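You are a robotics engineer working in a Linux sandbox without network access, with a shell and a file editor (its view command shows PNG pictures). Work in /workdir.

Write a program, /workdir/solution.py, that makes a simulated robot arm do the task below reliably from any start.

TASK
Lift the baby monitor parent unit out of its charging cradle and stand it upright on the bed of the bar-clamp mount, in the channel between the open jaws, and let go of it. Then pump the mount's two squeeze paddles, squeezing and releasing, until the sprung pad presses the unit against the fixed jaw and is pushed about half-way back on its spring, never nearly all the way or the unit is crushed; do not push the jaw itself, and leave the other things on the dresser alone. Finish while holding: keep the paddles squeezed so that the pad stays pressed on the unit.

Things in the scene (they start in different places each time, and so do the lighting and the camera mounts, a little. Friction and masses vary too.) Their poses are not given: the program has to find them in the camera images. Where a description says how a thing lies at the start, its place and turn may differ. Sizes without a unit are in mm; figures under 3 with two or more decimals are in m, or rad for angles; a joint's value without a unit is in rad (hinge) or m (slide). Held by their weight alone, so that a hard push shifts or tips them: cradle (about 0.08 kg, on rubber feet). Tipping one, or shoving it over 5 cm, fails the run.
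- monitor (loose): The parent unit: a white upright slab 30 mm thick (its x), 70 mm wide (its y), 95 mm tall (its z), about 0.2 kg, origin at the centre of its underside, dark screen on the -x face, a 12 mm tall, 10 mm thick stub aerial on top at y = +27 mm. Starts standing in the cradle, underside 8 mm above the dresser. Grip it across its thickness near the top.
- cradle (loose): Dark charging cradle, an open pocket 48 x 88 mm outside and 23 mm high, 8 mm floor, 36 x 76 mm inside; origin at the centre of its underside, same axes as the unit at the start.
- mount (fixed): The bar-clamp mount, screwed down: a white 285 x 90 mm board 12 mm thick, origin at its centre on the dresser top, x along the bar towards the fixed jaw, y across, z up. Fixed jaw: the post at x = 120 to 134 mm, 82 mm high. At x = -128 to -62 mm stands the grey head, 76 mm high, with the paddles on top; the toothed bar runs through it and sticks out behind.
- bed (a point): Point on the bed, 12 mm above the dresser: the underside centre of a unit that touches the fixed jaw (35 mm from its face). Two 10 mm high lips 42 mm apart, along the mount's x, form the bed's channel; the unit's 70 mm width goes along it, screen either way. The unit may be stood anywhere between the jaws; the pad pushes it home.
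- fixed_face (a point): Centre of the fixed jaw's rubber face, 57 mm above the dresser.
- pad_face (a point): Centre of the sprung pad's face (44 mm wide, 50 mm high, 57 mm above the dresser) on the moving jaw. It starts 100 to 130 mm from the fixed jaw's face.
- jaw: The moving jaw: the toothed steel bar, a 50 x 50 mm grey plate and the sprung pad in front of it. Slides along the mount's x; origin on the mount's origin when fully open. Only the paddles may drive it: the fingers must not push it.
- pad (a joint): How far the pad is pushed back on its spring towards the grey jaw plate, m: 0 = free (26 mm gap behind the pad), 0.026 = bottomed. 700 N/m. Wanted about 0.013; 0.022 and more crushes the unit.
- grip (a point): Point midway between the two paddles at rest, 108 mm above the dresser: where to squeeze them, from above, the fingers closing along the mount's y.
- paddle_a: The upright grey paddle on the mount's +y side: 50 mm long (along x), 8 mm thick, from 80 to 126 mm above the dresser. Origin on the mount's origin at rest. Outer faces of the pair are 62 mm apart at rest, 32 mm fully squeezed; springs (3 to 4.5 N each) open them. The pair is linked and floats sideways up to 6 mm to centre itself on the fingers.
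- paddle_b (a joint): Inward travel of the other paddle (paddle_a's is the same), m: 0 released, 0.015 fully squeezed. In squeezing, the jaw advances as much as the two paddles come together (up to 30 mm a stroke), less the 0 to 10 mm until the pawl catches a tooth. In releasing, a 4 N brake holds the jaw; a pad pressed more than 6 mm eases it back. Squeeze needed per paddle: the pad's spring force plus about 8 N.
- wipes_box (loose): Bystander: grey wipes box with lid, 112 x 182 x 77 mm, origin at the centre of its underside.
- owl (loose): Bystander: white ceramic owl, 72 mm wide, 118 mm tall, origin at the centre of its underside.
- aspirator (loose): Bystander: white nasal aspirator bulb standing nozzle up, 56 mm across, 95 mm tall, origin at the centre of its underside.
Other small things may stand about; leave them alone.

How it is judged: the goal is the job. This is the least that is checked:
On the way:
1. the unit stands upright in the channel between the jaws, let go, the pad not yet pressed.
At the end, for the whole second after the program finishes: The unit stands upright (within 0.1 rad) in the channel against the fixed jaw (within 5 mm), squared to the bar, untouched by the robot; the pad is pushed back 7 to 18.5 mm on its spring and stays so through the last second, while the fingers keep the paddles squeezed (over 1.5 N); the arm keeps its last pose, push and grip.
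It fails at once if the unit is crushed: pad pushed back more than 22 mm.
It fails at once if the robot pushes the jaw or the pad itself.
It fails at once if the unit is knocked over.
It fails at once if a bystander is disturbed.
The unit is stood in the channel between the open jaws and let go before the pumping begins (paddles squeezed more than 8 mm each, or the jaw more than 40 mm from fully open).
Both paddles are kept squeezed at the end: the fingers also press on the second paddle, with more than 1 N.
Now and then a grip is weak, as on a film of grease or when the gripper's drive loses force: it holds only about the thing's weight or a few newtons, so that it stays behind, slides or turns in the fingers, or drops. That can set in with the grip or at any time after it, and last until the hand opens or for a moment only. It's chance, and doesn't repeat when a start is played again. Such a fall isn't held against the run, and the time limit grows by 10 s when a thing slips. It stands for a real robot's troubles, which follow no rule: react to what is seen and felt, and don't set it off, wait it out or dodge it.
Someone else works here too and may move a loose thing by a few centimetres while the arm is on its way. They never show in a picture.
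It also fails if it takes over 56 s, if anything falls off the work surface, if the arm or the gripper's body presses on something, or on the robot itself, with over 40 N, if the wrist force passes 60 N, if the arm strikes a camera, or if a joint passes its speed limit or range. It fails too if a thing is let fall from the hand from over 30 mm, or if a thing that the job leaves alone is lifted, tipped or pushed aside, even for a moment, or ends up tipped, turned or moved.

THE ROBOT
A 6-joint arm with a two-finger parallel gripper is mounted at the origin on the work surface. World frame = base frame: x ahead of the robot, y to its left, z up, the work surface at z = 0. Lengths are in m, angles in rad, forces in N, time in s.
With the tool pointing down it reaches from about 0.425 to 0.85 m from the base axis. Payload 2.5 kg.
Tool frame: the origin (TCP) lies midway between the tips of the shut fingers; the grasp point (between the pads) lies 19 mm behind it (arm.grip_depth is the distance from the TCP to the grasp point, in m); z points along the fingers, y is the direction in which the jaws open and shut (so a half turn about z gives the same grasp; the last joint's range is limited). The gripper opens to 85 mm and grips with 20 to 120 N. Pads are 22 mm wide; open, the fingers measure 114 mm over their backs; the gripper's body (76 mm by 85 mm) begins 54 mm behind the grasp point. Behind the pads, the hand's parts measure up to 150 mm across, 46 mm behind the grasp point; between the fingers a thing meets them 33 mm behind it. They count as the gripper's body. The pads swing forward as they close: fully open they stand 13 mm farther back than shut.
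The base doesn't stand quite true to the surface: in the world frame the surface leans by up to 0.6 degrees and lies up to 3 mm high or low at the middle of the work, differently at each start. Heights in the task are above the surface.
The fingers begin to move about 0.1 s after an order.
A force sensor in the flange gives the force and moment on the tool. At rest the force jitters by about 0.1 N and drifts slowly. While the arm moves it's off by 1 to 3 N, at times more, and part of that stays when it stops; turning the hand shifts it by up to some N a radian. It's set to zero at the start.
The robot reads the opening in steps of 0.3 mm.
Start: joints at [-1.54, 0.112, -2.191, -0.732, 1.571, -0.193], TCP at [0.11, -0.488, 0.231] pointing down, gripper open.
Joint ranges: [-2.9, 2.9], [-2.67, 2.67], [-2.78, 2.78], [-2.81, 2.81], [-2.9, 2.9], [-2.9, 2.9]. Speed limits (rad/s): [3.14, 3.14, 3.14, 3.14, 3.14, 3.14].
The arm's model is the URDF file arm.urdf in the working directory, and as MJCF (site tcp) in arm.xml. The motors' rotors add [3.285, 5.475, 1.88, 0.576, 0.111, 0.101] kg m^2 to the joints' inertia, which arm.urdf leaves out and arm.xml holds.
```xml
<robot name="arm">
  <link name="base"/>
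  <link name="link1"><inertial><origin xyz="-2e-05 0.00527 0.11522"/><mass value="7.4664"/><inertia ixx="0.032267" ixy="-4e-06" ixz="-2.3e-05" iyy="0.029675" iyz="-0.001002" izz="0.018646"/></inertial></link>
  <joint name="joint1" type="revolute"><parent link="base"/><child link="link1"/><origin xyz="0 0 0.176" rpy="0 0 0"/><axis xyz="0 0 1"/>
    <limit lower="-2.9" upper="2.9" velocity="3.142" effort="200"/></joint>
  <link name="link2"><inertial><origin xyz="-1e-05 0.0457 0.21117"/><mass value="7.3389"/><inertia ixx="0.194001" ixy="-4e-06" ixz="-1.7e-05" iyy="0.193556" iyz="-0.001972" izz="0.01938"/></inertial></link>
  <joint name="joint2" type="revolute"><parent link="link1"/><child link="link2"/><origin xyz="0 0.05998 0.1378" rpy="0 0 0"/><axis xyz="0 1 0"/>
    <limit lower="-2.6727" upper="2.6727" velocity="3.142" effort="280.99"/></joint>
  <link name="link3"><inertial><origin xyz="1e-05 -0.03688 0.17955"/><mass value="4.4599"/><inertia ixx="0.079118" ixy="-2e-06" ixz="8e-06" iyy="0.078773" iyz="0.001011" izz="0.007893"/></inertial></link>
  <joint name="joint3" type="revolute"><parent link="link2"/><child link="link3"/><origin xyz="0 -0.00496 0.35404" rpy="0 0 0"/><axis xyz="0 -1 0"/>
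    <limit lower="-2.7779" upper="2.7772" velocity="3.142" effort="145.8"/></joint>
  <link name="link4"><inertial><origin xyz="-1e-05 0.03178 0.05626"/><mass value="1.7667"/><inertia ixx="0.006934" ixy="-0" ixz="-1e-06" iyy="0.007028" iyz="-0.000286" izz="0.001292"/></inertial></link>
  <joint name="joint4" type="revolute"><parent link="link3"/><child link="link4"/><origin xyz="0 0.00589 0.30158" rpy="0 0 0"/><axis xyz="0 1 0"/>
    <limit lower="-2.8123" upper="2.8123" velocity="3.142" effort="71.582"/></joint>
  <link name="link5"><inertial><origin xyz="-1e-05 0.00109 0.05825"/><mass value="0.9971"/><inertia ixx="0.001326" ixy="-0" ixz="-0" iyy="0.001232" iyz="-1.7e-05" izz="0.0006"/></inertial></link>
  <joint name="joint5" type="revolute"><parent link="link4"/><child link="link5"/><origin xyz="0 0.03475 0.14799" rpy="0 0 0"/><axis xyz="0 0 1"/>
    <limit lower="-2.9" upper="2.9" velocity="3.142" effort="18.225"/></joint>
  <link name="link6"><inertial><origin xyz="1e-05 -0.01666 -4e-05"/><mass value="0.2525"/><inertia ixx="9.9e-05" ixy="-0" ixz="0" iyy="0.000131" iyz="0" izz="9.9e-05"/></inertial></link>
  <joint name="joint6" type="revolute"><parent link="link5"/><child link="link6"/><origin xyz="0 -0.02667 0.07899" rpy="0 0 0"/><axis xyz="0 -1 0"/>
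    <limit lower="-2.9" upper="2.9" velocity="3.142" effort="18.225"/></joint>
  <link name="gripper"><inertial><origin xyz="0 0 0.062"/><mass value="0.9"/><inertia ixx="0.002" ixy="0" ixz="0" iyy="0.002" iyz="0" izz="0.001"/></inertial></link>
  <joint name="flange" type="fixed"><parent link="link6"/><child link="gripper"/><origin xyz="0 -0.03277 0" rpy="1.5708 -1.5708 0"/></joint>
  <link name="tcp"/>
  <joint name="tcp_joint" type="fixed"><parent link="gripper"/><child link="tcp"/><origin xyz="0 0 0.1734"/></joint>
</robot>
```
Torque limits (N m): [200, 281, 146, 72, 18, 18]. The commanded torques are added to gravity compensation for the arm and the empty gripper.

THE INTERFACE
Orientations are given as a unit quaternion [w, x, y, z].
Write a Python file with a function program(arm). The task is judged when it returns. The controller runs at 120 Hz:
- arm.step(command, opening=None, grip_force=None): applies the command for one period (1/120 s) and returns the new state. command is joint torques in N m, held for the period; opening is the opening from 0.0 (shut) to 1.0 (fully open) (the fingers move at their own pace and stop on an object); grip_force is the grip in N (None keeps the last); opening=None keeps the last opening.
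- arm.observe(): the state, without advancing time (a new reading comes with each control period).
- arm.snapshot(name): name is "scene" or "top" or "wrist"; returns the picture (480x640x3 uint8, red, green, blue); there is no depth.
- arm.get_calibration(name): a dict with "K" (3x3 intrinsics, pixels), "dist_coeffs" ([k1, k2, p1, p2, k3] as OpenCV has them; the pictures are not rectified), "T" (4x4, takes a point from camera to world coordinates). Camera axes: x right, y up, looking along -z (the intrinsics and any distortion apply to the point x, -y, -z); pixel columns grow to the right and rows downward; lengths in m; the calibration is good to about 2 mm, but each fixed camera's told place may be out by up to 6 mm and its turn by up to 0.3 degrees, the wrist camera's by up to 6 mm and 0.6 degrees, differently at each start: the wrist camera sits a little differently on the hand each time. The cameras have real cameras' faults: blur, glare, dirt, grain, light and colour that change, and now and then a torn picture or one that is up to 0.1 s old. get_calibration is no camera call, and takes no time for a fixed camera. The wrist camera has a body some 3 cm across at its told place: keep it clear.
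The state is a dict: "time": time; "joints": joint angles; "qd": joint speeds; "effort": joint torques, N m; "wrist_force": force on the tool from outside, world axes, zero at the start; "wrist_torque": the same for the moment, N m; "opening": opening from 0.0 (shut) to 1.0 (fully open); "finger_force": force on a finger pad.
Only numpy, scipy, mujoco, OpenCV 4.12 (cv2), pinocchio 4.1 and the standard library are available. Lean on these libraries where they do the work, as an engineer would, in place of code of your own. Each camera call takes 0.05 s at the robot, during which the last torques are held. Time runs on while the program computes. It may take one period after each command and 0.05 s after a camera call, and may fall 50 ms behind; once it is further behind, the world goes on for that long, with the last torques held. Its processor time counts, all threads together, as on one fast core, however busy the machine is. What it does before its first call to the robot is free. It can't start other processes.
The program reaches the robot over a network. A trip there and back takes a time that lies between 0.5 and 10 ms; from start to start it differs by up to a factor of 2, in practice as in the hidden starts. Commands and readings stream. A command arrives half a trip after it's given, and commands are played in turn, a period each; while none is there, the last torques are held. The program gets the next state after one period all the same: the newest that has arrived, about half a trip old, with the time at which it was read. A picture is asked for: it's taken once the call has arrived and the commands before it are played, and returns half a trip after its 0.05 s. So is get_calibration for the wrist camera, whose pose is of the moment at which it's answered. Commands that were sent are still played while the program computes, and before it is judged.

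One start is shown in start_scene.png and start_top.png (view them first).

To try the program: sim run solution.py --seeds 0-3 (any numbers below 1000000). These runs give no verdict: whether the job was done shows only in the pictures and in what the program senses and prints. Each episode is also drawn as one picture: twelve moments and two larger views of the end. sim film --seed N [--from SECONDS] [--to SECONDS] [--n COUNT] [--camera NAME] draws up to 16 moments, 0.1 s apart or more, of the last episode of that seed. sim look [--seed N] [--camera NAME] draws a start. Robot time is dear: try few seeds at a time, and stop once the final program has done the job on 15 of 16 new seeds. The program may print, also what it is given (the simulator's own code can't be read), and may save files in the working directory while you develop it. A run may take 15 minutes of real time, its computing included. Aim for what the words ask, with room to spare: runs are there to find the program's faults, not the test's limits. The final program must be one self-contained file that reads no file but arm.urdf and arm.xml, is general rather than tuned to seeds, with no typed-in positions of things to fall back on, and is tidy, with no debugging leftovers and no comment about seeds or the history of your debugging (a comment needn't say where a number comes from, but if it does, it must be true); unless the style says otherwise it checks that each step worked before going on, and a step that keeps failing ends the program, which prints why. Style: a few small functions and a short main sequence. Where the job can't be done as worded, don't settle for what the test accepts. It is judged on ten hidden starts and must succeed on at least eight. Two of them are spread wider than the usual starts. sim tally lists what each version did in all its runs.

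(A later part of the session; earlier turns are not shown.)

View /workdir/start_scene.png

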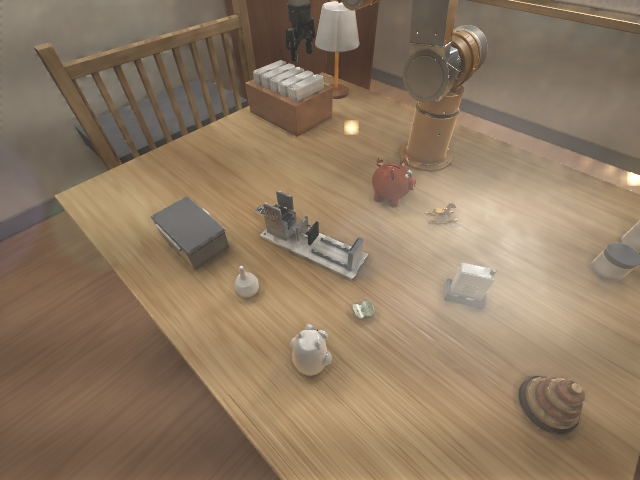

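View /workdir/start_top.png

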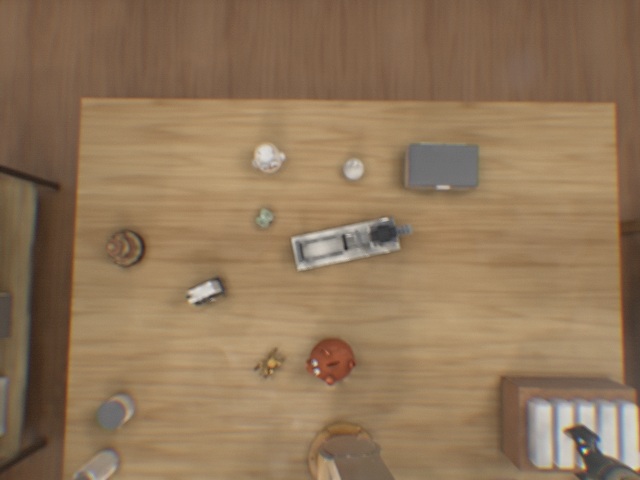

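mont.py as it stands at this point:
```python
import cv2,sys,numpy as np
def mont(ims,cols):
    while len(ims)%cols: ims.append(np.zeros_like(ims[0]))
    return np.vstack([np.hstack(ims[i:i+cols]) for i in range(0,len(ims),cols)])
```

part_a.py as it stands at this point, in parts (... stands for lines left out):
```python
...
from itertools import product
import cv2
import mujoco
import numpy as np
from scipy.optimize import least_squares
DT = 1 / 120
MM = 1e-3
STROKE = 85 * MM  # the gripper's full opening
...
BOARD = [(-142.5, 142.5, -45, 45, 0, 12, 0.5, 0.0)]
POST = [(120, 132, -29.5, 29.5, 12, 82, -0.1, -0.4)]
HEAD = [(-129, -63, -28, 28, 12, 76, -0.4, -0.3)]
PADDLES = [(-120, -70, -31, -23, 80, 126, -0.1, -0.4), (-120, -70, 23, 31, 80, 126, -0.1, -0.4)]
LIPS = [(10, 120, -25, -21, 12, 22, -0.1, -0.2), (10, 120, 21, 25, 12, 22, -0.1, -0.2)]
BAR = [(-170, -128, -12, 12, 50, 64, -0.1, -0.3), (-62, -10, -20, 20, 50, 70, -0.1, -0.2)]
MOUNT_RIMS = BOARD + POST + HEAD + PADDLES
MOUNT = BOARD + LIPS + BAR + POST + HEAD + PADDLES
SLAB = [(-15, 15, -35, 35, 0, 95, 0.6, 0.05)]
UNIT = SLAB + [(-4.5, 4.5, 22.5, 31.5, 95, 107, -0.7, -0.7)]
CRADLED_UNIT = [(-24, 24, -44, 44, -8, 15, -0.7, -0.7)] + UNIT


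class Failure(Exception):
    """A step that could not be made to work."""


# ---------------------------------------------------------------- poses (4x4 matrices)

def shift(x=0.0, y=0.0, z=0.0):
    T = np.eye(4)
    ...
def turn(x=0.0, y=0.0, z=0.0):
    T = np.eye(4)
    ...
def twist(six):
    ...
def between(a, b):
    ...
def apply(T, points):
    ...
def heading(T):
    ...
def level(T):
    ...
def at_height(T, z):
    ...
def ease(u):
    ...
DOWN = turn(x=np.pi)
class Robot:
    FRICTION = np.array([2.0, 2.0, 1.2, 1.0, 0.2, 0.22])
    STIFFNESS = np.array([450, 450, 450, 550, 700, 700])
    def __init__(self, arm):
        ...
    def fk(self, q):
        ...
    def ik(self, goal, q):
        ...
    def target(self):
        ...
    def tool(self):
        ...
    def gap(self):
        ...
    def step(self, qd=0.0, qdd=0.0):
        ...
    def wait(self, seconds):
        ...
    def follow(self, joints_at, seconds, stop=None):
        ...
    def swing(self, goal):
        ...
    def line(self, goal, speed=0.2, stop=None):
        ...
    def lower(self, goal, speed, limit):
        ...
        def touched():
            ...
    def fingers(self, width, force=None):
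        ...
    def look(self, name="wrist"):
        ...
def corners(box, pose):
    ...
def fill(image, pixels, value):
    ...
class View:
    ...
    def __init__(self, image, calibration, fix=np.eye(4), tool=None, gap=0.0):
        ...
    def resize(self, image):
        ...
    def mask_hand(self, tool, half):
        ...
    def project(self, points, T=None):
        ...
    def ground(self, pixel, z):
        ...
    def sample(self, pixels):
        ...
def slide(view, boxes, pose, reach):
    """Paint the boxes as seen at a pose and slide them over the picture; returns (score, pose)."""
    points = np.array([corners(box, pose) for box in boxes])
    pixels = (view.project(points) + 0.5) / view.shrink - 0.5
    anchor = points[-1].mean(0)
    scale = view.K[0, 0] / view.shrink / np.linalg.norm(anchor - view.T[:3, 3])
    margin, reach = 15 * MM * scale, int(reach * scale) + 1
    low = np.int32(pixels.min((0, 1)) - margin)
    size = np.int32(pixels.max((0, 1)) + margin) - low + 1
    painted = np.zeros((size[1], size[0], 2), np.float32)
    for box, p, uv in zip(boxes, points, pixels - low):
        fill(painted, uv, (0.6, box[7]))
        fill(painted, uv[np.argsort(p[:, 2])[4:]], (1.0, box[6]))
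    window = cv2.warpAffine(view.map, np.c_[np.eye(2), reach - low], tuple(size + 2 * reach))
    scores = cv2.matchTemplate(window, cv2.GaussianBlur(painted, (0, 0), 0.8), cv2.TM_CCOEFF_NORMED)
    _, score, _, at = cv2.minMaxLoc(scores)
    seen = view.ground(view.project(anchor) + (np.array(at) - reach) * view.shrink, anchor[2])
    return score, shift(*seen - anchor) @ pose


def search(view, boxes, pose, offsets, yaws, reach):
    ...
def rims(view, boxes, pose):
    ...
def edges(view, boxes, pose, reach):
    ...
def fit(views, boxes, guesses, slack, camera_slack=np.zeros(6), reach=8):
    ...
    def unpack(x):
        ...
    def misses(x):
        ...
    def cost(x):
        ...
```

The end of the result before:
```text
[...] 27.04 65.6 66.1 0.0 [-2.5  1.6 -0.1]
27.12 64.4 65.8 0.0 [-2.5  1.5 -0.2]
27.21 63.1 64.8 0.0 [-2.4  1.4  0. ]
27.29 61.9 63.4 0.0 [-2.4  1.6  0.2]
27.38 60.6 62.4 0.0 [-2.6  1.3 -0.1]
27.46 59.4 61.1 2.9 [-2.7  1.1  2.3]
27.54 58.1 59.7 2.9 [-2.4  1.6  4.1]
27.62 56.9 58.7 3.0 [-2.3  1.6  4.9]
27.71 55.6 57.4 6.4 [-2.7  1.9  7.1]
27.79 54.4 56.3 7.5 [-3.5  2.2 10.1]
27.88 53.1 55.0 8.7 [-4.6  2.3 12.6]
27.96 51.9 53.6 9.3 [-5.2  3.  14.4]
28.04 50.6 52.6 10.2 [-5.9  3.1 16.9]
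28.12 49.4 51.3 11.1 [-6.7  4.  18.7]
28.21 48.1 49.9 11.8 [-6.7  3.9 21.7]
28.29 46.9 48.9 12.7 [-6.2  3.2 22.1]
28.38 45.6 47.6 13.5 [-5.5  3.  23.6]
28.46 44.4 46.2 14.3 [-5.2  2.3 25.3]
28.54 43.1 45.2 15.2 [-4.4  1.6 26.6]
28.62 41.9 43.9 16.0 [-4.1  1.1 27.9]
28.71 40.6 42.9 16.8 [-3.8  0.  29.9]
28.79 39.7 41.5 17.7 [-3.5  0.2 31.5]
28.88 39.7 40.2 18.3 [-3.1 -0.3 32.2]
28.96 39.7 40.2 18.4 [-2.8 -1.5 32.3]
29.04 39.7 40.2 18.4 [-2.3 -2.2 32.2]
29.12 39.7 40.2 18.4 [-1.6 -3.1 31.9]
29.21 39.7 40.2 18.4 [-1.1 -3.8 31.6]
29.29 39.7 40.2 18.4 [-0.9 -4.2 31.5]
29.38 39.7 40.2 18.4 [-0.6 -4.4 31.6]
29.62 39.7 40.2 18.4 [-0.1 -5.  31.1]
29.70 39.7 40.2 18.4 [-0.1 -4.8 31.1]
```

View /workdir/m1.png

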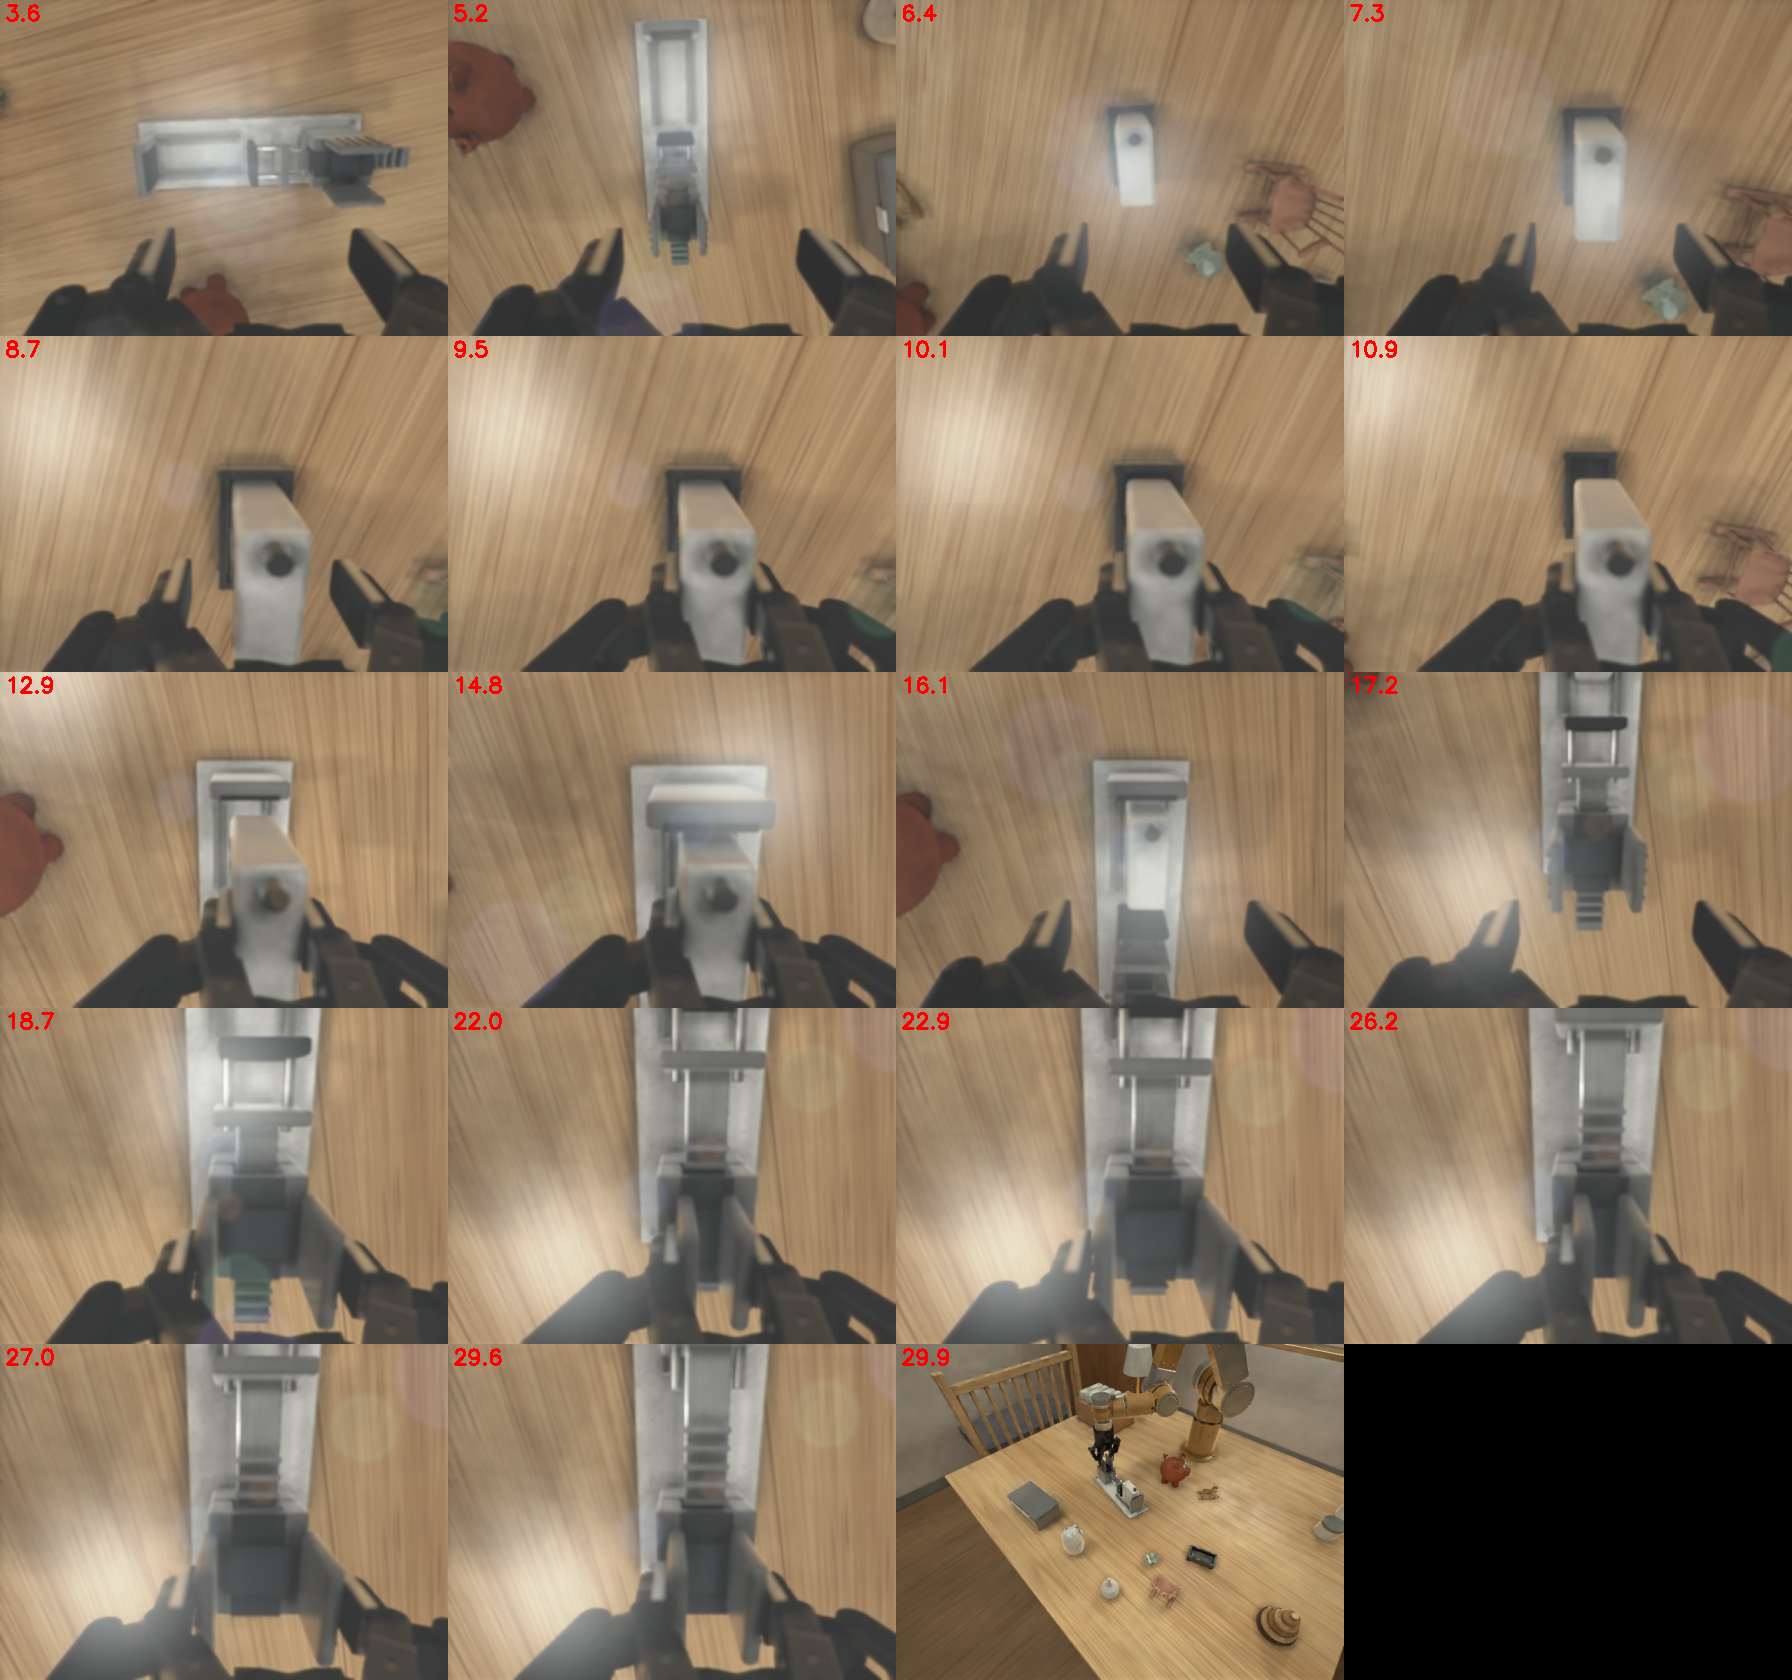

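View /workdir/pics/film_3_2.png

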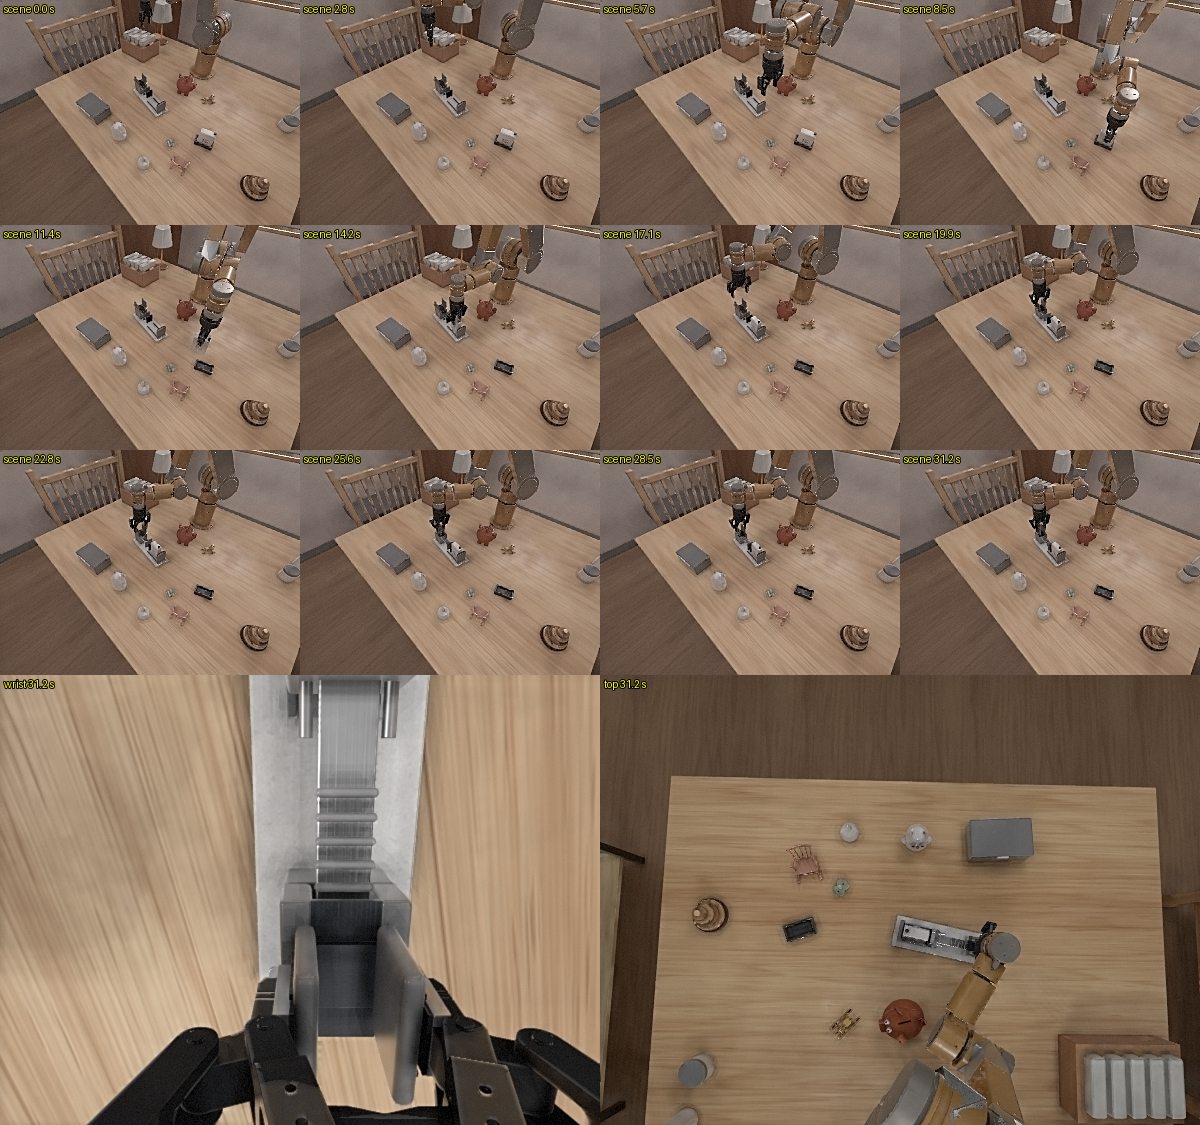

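```bash
cd /workdir; cat > t2.py <<'E'
from part_a import *
import pickle,time
from mont import *
np.set_printoptions(precision=3,suppress=True,linewidth=170); cv2.setNumThreads(1)
o=pickle.load(open('data/run2.pkl','rb'))
V=[View(im,c,*a) for im,c,a,t in o['pics']]
rough=shift(.487,-.078,0)@turn(z=1.3633)
mount,_,_=fit(V[2:4],MOUNT_RIMS,[rough]*2,[.02,.02,.0025,.006,.006,.1],[.0035]*3+[.006]*3)
for i in (2,13,14,15,16,17,18):
    v=V[i]; xs=np.arange(-55,30,.25)
    for y in (0,):
        P=np.stack([xs*MM,0*xs,0*xs+.082],1)
        c=np.mean([v.sample(v.project(apply(mount,P+[0,y*MM,0]))[None])[0] for y in (-21,-20,-19,19,20,21)],0).mean(1)
        d=np.gradient(c)*40; a=abs(d); k=np.flatnonzero((a[1:-1]>a[2:])&(a[1:-1]>=a[:-2])&(a[1:-1]>.5))+1
        print(i,[(float(xs[j]),round(float(d[j]),1)) for j in k])
BED=[(-45,45,-55,55,-1,0,.1,.1)]+UNIT
exp=mount@shift(.075,0,.012)@turn(z=-np.pi/2)
for m in (UNIT,BED):
    s,g=search(V[12],m,exp,[(0,0)],[-.2,-.1,0,.1,.2],.03)[0]; u,_,sh=fit([V[12]],UNIT,[g],[.01,.01,.002,0,0,.1]); print(s,sh,between(exp,g)*1e3,between(exp,u)*1e3)
unit=shift(.513,.337,.008)@turn(z=.333)
for i in range(6,12):
    T=o['pics'][i][2][1]; exp=T@DOWN@shift(z=-.062)@turn(z=-np.pi/2)
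    s,g=slide(V[i],UNIT,exp,.03); u,_,sh=fit([V[i]],UNIT,[g],[.002,.01,.01,.2,0,0]); print(i,s,sh,between(exp,g)*1e3,between(exp,u)*1e3)
E
python t2.py
```

```text
2 [(-2.5, -0.9), (8.0, 0.5), (8.75, 0.5)]
13 [(-38.0, -1.3), (-30.0, 1.3), (-5.0, -2.0), (3.25, 1.9)]
14 [(-38.0, -1.8), (-30.0, 1.5), (-6.75, -1.2), (-4.5, -1.2), (3.0, 1.8)]
15 [(-16.25, 0.6), (-11.0, -2.5), (-2.75, 2.5)]
16 [(-13.25, -2.5), (-5.25, 2.7), (11.5, -0.5), (15.25, -0.7)]
17 [(8.25, -1.9)]
18 [(2.25, -2.0), (10.25, 1.7)]
0.4712902009487152 0.4673913043478261 [   7.103   23.06     0.051   -0.161    0.269 -100.   ] [ 8.049 22.324  0.027 -0.148  0.277 -5.627]
0.6662435531616211 0.31521739130434784 [ -0.144   5.561   0.015   0.161  -0.269 100.   ] [-1.207  6.121 -0.446  0.166 -0.266 60.125]
6 0.7316932678222656 0.5131578947368421 [-0.416  8.467 -0.075  0.     0.     0.   ] [ -0.597   5.917   0.775 -12.717   0.     -0.   ]
7 0.5690922141075134 0.28888888888888886 [-2.758  8.502  0.002  0.     0.     0.   ] [-1.981 13.505 -2.976 60.802 -0.    -0.   ]
8 0.566504180431366 0.47058823529411764 [-2.758  8.5   -0.003  0.     0.     0.   ] [ -2.104   7.059   3.102 -12.232  -0.     -0.   ]
9 0.5815984010696411 0.3125 [-3.569  9.328  0.004  0.     0.     0.   ] [-2.291 12.201 -3.986 21.88  -0.    -0.   ]
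10 0.5050930976867676 0.6176470588235294 [-9.546 29.709 -0.007  0.     0.     0.   ] [-9.024 31.338 -6.675  9.961  0.     0.   ]
11 0.39886248111724854 0.4098360655737705 [ 0.728 29.729 -0.013  0.     0.     0.   ] [-0.02  31.817 -3.099 22.337  0.     0.   ]
```

```bash
cd /workdir; cat >> t2.py <<'E'
def draw(i,pose,k=2):
    v=V[i]; im=cv2.resize(o['pics'][i][0][:,:,::-1],None,fx=k,fy=k,interpolation=cv2.INTER_CUBIC)
    im[cv2.resize(v.free,None,fx=k,fy=k)==0]+=np.uint8([40,0,0])
    for p in rims(v,UNIT,pose)[1]: cv2.circle(im,tuple(np.round((p+.5)*k-.5).astype(int)),2,(0,255,0),-1)
    return im[:,400:1040]
e=lambda i:o['pics'][i][2][1]@DOWN@shift(z=-.062)@turn(z=-np.pi/2)
cv2.imwrite('m1.png',mont([draw(4,unit),draw(5,unit),draw(6,unit),draw(7,e(7)),draw(10,e(10)),draw(12,mount@shift(.075,0,.012)@turn(z=-np.pi/2))],3))
E
python t2.py >/dev/null
```

View /workdir/m1.png

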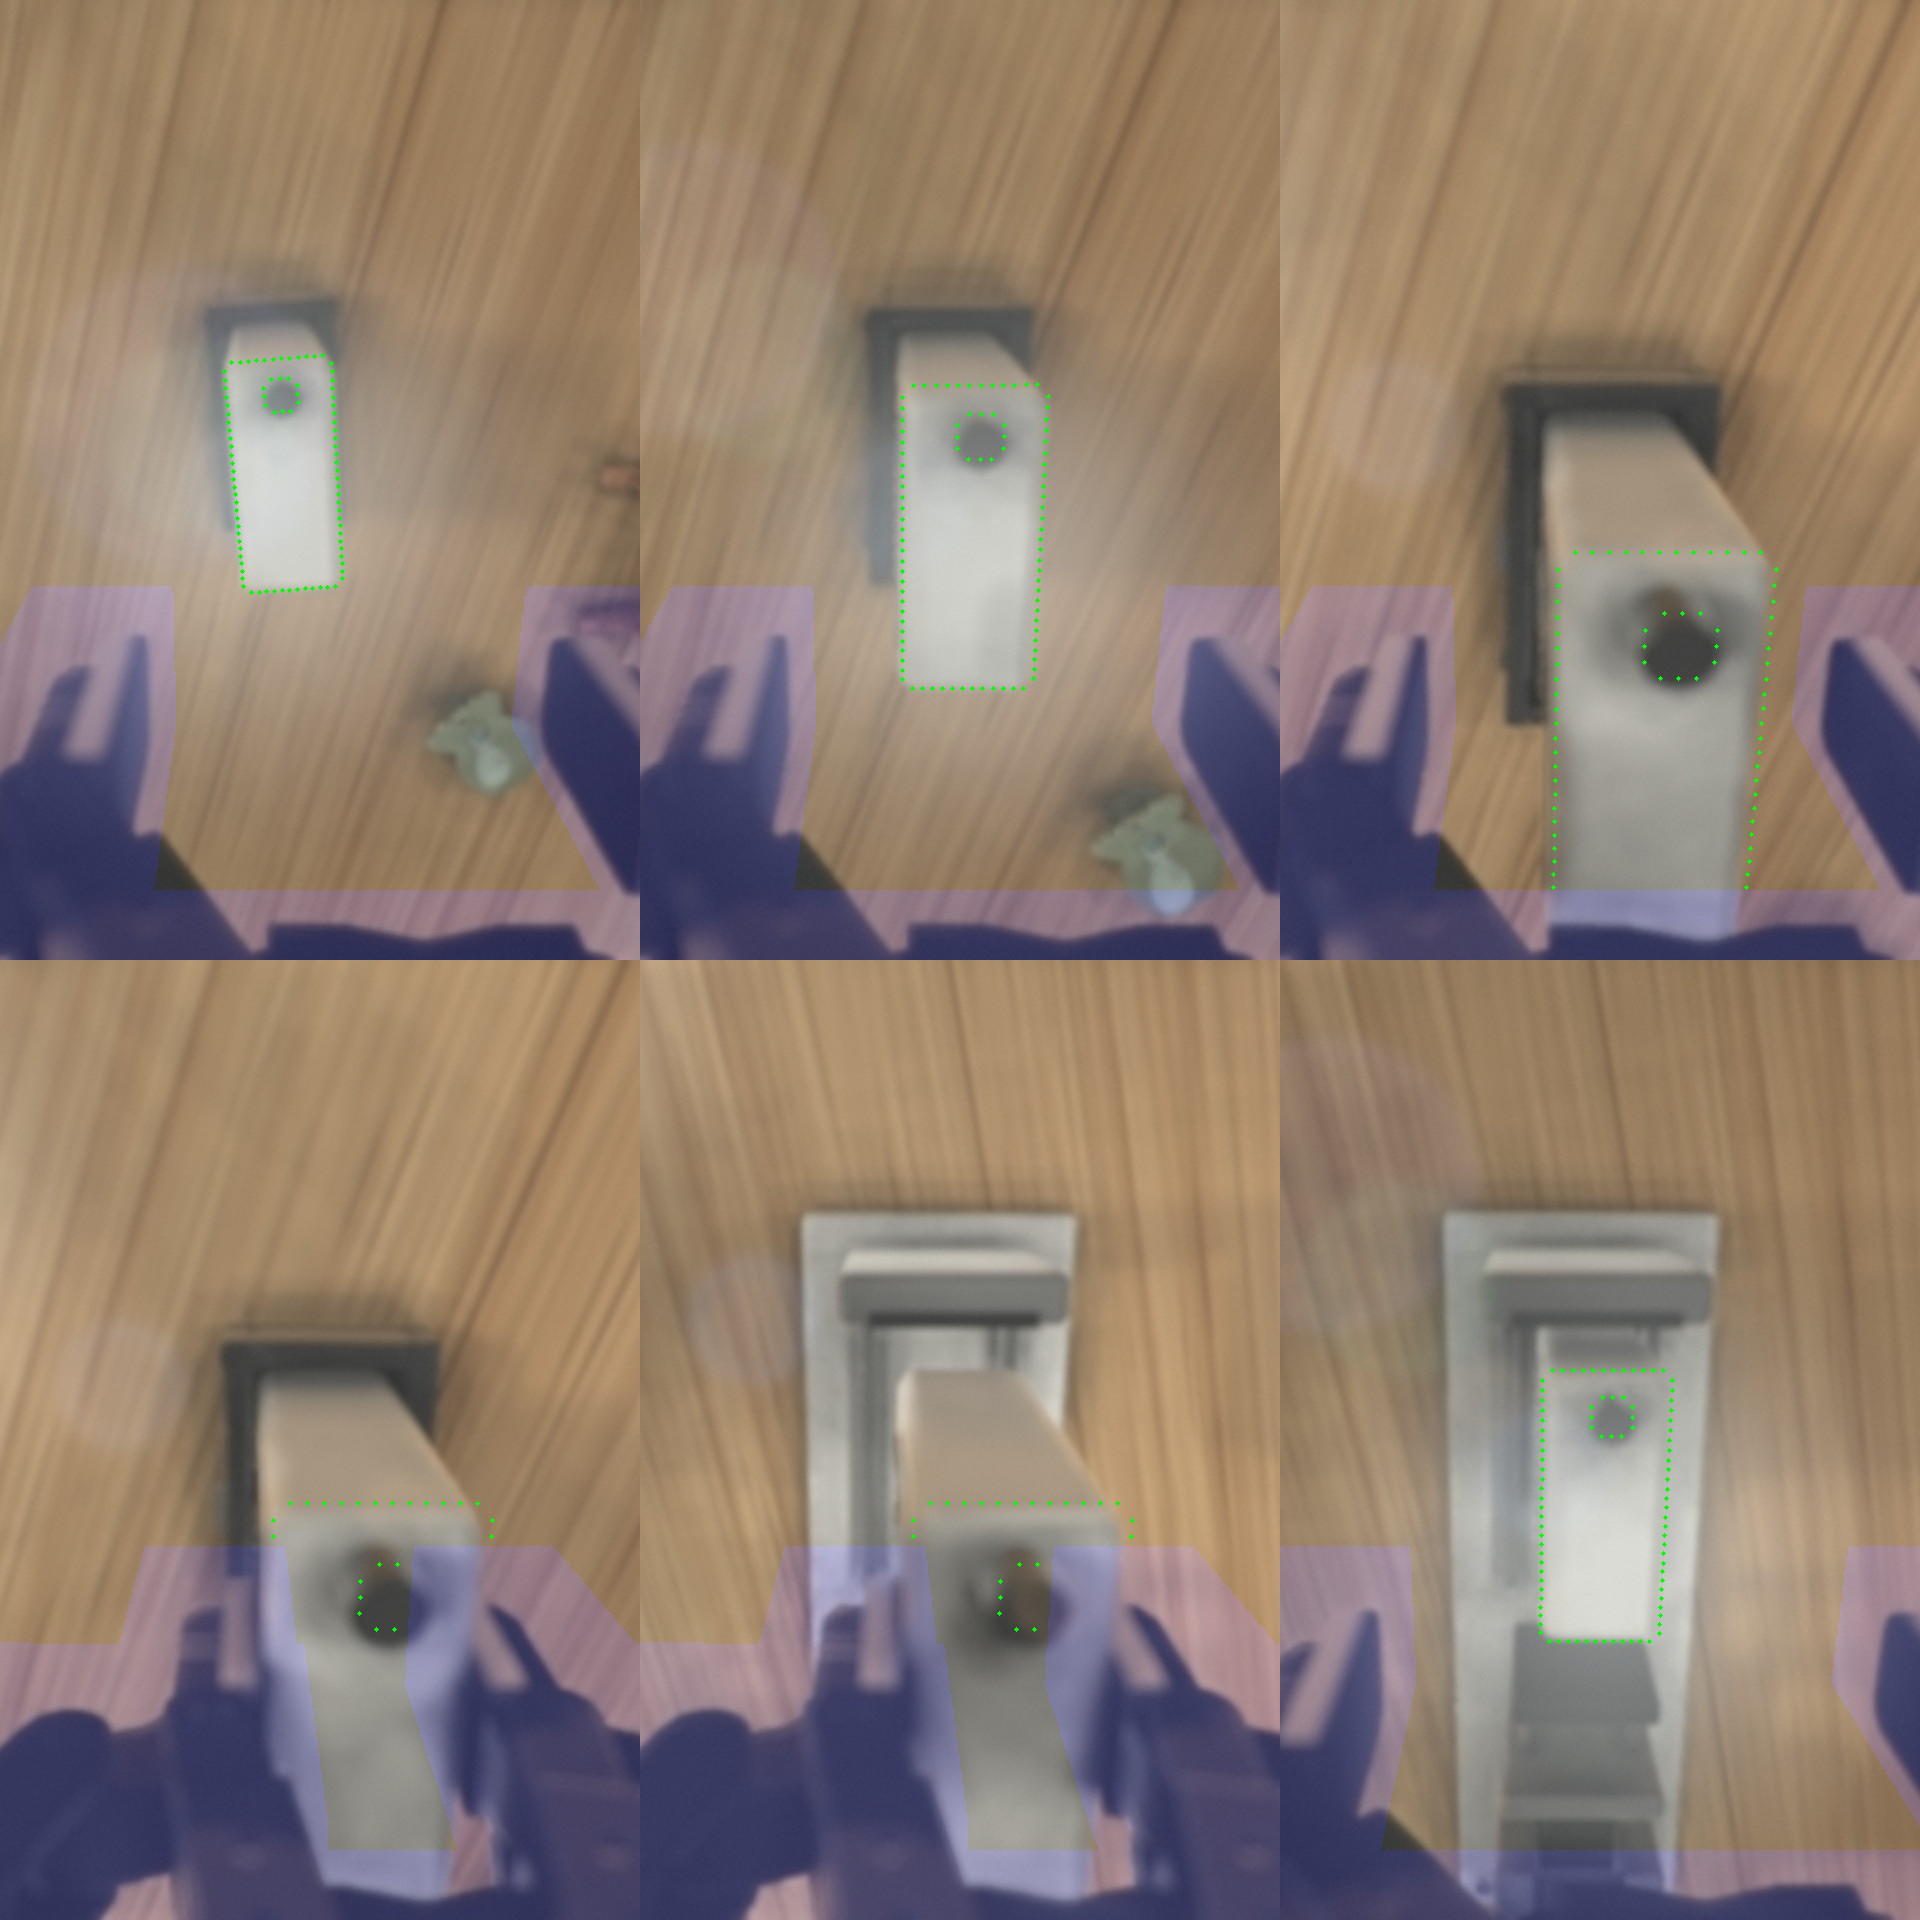

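```bash
cd /workdir; python - <<'E'
s=open('part_a.py').read()
s=s.replace('''CRADLED_UNIT = [(-24, 24, -44, 44, -8, 15, -0.7, -0.7)] + UNIT
''','''CRADLED_UNIT = [(-24, 24, -44, 44, -8, 15, -0.7, -0.7)] + UNIT
BEDDED_UNIT = [(-45, 45, -55, 55, -1, 0, 0.4, 0.4), (-26, 26, -55, 55, 0, 1, 0.0, 0.0)] + UNIT
''').replace("(0.6, box[7])","(0.4, box[7])")
open('part_a.py','w').write(s)
E
cat > part_b.py <<'E'


def distinct(found, count):
    """The best few poses of a search that are not the same find twice."""
    kept = []
    for _, pose in found:
        if len(kept) < count and all(np.linalg.norm(pose[:2, 3] - other[:2, 3]) > 0.05 for other in kept):
            kept.append(pose)
    return kept


def survey(robot):
    """Rough places from the fixed cameras: of the mount, and of what may be the unit, best first."""
    top, scene = robot.look("top"), robot.look("scene")
    middle = shift(x=0.6)
    mount = search(top, MOUNT, middle, [(0, -0.22), (0, 0.22)], np.arange(0, 2 * np.pi, 0.12), 0.27)[0][1]
    tiles = product((-0.13, 0.13), (-0.39, -0.13, 0.13, 0.39))
    units = distinct(search(top, CRADLED_UNIT, at_height(middle, 8 * MM), tiles, np.arange(0, 2 * np.pi, 0.25), 0.14), 3)
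    units.sort(key=lambda u: -slide(top, CRADLED_UNIT, u, 0.01)[0] - slide(scene, CRADLED_UNIT, u, 0.02)[0])
    return mount, [(CRADLED_UNIT, unit) for unit in units]


def facing(T):
    """T or its half turn, whichever keeps the last joint on the side where it works."""
    return T if np.sin(heading(T) - np.arctan2(T[1, 3], T[0, 3])) > 0 else T @ turn(z=np.pi)


def measure_mount(robot, rough):
    """Two wrist views a quarter turn apart give the mount's pose and the wrist camera's true seat."""
    for aside in (0.0, 0.025, -0.025):
        views = []
        for stand in (turn(z=-np.pi / 2) @ shift(aside, 0.018, 0.25), shift(0, aside, 0.28)):
            robot.swing(facing(rough) @ stand @ DOWN)
            views.append(robot.look())
        yaws = np.arange(-0.12, 0.13, 0.03)
        guesses = [search(view, MOUNT, rough, [(0, 0)], np.r_[yaws, yaws + np.pi], 0.035)[0][1] for view in views]
        mount, seat, share = fit(views, MOUNT_RIMS, guesses, [0.02, 0.02, 0.0025, 0.006, 0.006, 0.1],
                                 [0.0035] * 3 + [0.006] * 3)
        print(f"mount at {mount[:3, 3].round(3)}, {share:.0%} of its rims seen")
        if share > 0.4:
            robot.camera_fix = seat
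            return level(mount)
    raise Failure("the mount could not be made out")


def see_unit(view, boxes, guess):
    """The standing unit's pose, if it shows within a few centimetres of the guess."""
    yaws = np.arange(-0.5, 0.51, 0.125)
    found = search(view, boxes, guess, product((-0.04, 0, 0.04), repeat=2), np.r_[yaws, yaws + np.pi], 0.025)
    fits = [fit([view], UNIT, [start], [0.01, 0.01, 0.002, 0, 0, 0.1]) for start in (guess, found[0][1], found[1][1])]
    pose, _, share = max(fits, key=lambda f: f[2])
    print(f"unit at {pose[:3, 3].round(3)}, {share:.0%} of its rims seen", round(found[0][0],2), [round(f[2],2) for f in fits])
    return at_height(pose, guess[2, 3]) if share > 0.5 else None


def grasp_of(unit):
    """The tool's pose for gripping a standing unit across its thickness, near the top."""
    return facing(level(unit) @ turn(z=np.pi / 2)) @ shift(z=62 * MM) @ DOWN


def locate(robot, sightings):
    """Visit the places where the unit may stand until it is seen; returns (boxes, pose)."""
    robot.width = OPEN
    for boxes, guess in sightings:
        robot.line(at_height(robot.target, max(robot.target[2, 3], 0.19)))
        robot.swing(at_height(grasp_of(guess), 0.2) @ shift(x=-0.01))
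        unit = see_unit(robot.look(), boxes, guess)
        if unit is not None:
            return boxes, unit
    raise Failure("the unit was not found standing anywhere")


def grip(robot, boxes, unit):
    """Go down over the unit, looking on the way in case it is moved, and close on it."""
    robot.line(at_height(grasp_of(unit), 0.14) @ shift(x=-0.01))
    unit = see_unit(robot.look(), boxes, unit)
    if unit is None:
        return None
    grasp = grasp_of(unit)
    robot.line(at_height(grasp, 0.13))
    if not robot.lower(grasp, 0.07, 6):
        print("the fingers met something on the way down")
        return None
    score, seen = slide(robot.look(), boxes, unit, 0.04)
    print('low', score, between(unit, seen)[:2].round(4))
    if score < 0.5 or abs(between(unit, seen)[:2]).max() > 0.010:
        print("the unit is no longer between the fingers")
        return None
    robot.fingers(0.0, GRIP_FORCE)
    return unit if holding(robot) else None


def holding(robot):
    return 0.026 < robot.gap < 0.034


def slipped(robot, reference, held):
    """Whether the unit's top end has left the place it had in the reference view."""
    if not holding(robot):
        return True
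    u, v = np.int32(reference.project(apply(held, np.array([0.029, 0, -0.036]))))
    patch = reference.colour[v - 40:v + 40, u - 40:u + 40, 2]
    window = robot.look().colour[v - 70:v + 70, u - 70:u + 70, 2]
    _, score, _, at = cv2.minMaxLoc(cv2.matchTemplate(window, patch, cv2.TM_CCOEFF_NORMED))
    print('slip', round(score,2), np.subtract(at, 30), round(robot.state['finger_force']))
    return score < 0.6 or np.hypot(*np.subtract(at, 30)) > 5


def set_down(robot, place, slack):
    """Lower the unit until it rests, which may be up to slack early, and let go."""
    if robot.target[2, 3] > place[2, 3] + slack + 0.005:
        robot.lower(shift(z=slack) @ place, 0.08, 6)
    robot.lower(shift(z=-0.006) @ place, 0.02, 3)
    early = robot.tool[2, 3] - place[2, 3]
    print('early', early)
    if holding(robot) and early > slack:
        raise Failure(f"the unit meets something {early / MM:.0f} mm above its place")
    robot.fingers(OPEN)


def carry(robot, bed):
    """Take the gripped unit to the bed; if it slips at the start, put it back. True if set on the bed."""
    grasp, place = robot.target, grasp_of(bed)
    reference, held = robot.look(), robot.tool
    travel = place[2, 3] + 0.095

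    def lost():
        return not holding(robot)

    for height in (grasp[2, 3] + 0.012, travel):
        robot.line(at_height(grasp, height), stop=lost)
        if slipped(robot, reference, held):
            print("the unit slipped on being lifted")
            if holding(robot):
                set_down(robot, grasp, 0.04)
            return False
    if not robot.line(at_height(place, travel), stop=lost):
        print("the unit was lost on the way")
        robot.look()
        return False
    set_down(robot, place, 0.04 if slipped(robot, reference, held) else 0.007)
    return True


def in_channel(unit, bed):
    across, along, _, _, _, yaw = between(bed, unit)
    return abs(across) < 0.008 and abs(along) < 0.02 and abs(np.sin(yaw)) < 0.2


def stand_in_channel(robot, mount, sightings):
    bed = mount @ shift(0.069, 0, 0.012) @ turn(z=-np.pi / 2)
    for _ in range(5):
        boxes, unit = locate(robot, sightings)
        if in_channel(unit, bed):
            return
        sightings = [(boxes, unit)] * 2
        if grip(robot, boxes, unit) is not None and carry(robot, bed):
            sightings = [(BEDDED_UNIT, bed)] * 2
        robot.fingers(OPEN)
    raise Failure("the unit could not be stood in the channel")


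def pad_setback(gap):
    """How far the fingers' pads stand behind their shut position: they swing on 57 mm links."""
    return 0.057 - np.sqrt(0.057**2 - (gap / 2 - 0.0055) ** 2)


def pad_pressed(robot):
    """The sprung pad's travel, from the squeeze on the paddles."""
    return (robot.state["finger_force"] - 8.0) / 700


def stroke(robot, paddles):
    """Squeeze until the pad is half pressed (True) or the stroke ends or the fingers give way (False)."""
    gap, pressed, settled = robot.gap, 0.0, 0
    for _ in range(round(4 / DT)):
        gap += 0.2 * (robot.gap - gap)
        pressed += 0.3 * (pad_pressed(robot) - pressed)
        needed = gap - (PAD_WANTED - pressed) - 0.0005
        robot.width = min(robot.width, max(robot.width - 0.022 * DT, needed, SQUEEZED))
        before, robot.q = robot.q, robot.ik(paddles @ shift(z=pad_setback(gap)), robot.q)
        robot.step((robot.q - before) / DT)
        good = abs(pressed - PAD_WANTED) < 0.002
        settled = settled + 1 if good or gap < SQUEEZED + 0.001 else 0
        if settled * DT > (0.7 if good else 0.15):
            print(f"stroke to {gap / MM:.1f} mm, pad pressed {pressed / MM:.1f} mm")
            return good
        if robot.gap - robot.width > 0.006:
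            print("the fingers gave way")
            break
    return False


def pump(robot, mount):
    # The hand leans back a little so that the wrist camera has the jaw in sight.
    paddles = facing(mount @ shift(-0.092, 0, 0.108)) @ DOWN @ turn(y=0.26) @ shift(z=robot.arm.grip_depth)
    start = paddles @ shift(z=pad_setback(RELEASED))
    robot.width = STROKE
    robot.line(shift(z=0.065) @ start)
    robot.look()
    if not robot.lower(start, 0.08, 8):
        raise Failure("the fingers met something on the way down to the paddles")
    for _ in range(10):
        robot.fingers(RELEASED, PUMP_FORCE)
        robot.line(start)
        if stroke(robot, paddles):
            robot.look()
            return
    raise Failure("the pad did not come to press on the unit")


OPEN = 70 * MM
GRIP_FORCE = 35.0
PUMP_FORCE = 20.0
RELEASED, SQUEEZED = 65 * MM, 32.5 * MM
PAD_WANTED = 13 * MM


def program(arm):
    cv2.setNumThreads(1)
    robot = Robot(arm)
    try:
        rough, sightings = survey(robot)
        robot.line(shift(0.03, 0, 0.06) @ robot.target)
        mount = measure_mount(robot, rough)
        stand_in_channel(robot, mount, sightings)
        pump(robot, mount)
    except Failure as why:
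        print("Stopped:", why)
E
cat part_a.py part_b.py rec.py > dev.py; sim run dev.py --seeds 3-5
```

```text
seed 3: ran (29.78 s, 2.17 s of it while the program computed)
  peaks (forces smoothed over 0.04 s; joint_speed as a share of its limit): {'wrist_N': 28.76, 'joint_speed': 0.72}
  printed:
    mount at [ 0.52  -0.139 -0.   ], 66% of its rims seen
    unit at [0.54  0.365 0.008], 82% of its rims seen 0.93 [np.float64(0.8), np.float64(0.82), np.float64(0.8)]
    unit at [0.54  0.366 0.008], 62% of its rims seen 0.93 [np.float64(0.62), np.float64(0.61), np.float64(0.62)]
    low 0.8374795913696289 [ 0.0008 -0.0009]
    slip 1.0 [0 0] 38
    slip 1.0 [-1  0] 38
    slip 0.93 [-1  1] 38
    early -0.0012935993240511257
    unit at [ 0.517 -0.07   0.009], 60% of its rims seen 0.74 [np.float64(0.6), np.float64(0.42), np.float64(0.47)]
    stroke to 32.7 mm, pad pressed 0.6 mm
    stroke to 32.7 mm, pad pressed 0.9 mm
    stroke to 32.7 mm, pad pressed 13.1 mm
    data/run5.pkl
seed 4: ran (27.71 s, 2.14 s of it while the program computed)
  peaks (forces smoothed over 0.04 s; joint_speed as a share of its limit): {'wrist_N': 23.62, 'joint_speed': 0.72}
  printed:
    mount at [ 0.51  -0.067 -0.001], 75% of its rims seen
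    unit at [0.558 0.208 0.008], 76% of its rims seen 0.91 [np.float64(0.45), np.float64(0.76), np.float64(0.75)]
    unit at [0.557 0.209 0.009], 72% of its rims seen 0.92 [np.float64(0.72), np.float64(0.72), np.float64(0.72)]
    low 0.7558572888374329 [ 0.0001 -0.0026]
    slip 1.0 [0 0] 37
    slip 1.0 [0 0] 37
    slip 0.98 [0 0] 37
    early 0.00044510832072554296
    unit at [ 0.522 -0.002  0.011], 78% of its rims seen 0.73 [np.float64(0.78), np.float64(0.59), np.float64(0.55)]
    stroke to 32.7 mm, pad pressed 1.2 mm
    stroke to 32.7 mm, pad pressed 4.3 mm
    stroke to 41.8 mm, pad pressed 13.3 mm
    data/run4.pkl
seed 5: ran (19.96 s, 2.41 s of it while the program computed)
  peaks (forces smoothed over 0.04 s; joint_speed as a share of its limit): {'wrist_N': 6.18, 'joint_speed': 0.72}
  printed:
    mount at [ 0.498 -0.064 -0.001], 69% of its rims seen
    unit at [0.375 0.255 0.007], 84% of its rims seen 0.89 [np.float64(0.73), np.float64(0.82), np.float64(0.84)]
    unit at [0.376 0.255 0.007], 87% of its rims seen 0.89 [np.float64(0.87), np.float64(0.85), np.float64(0.83)]
    low 0.7372159361839294 [ 0.0008 -0.0009]
    slip 1.0 [0 0] 38
    slip 1.0 [0 0] 38
    slip 0.97 [3 0] 38
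    early -0.0011323807719447604
    unit at [0.507 0.006 0.008], 46% of its rims seen 0.65 [np.float64(0.46), np.float64(0.45), np.float64(0.37)]
    unit at [0.507 0.006 0.008], 50% of its rims seen 0.66 [np.float64(0.5), np.float64(0.43), np.float64(0.48)]
    Stopped: the unit was not found standing anywhere
    data/run3.pkl
seed 3 drawn, picture: /workdir/pics/film_6_3.png
seed 4 drawn, picture: /workdir/pics/film_6_4.png
seed 5 drawn, picture: /workdir/pics/film_6_5.png
3 run
```

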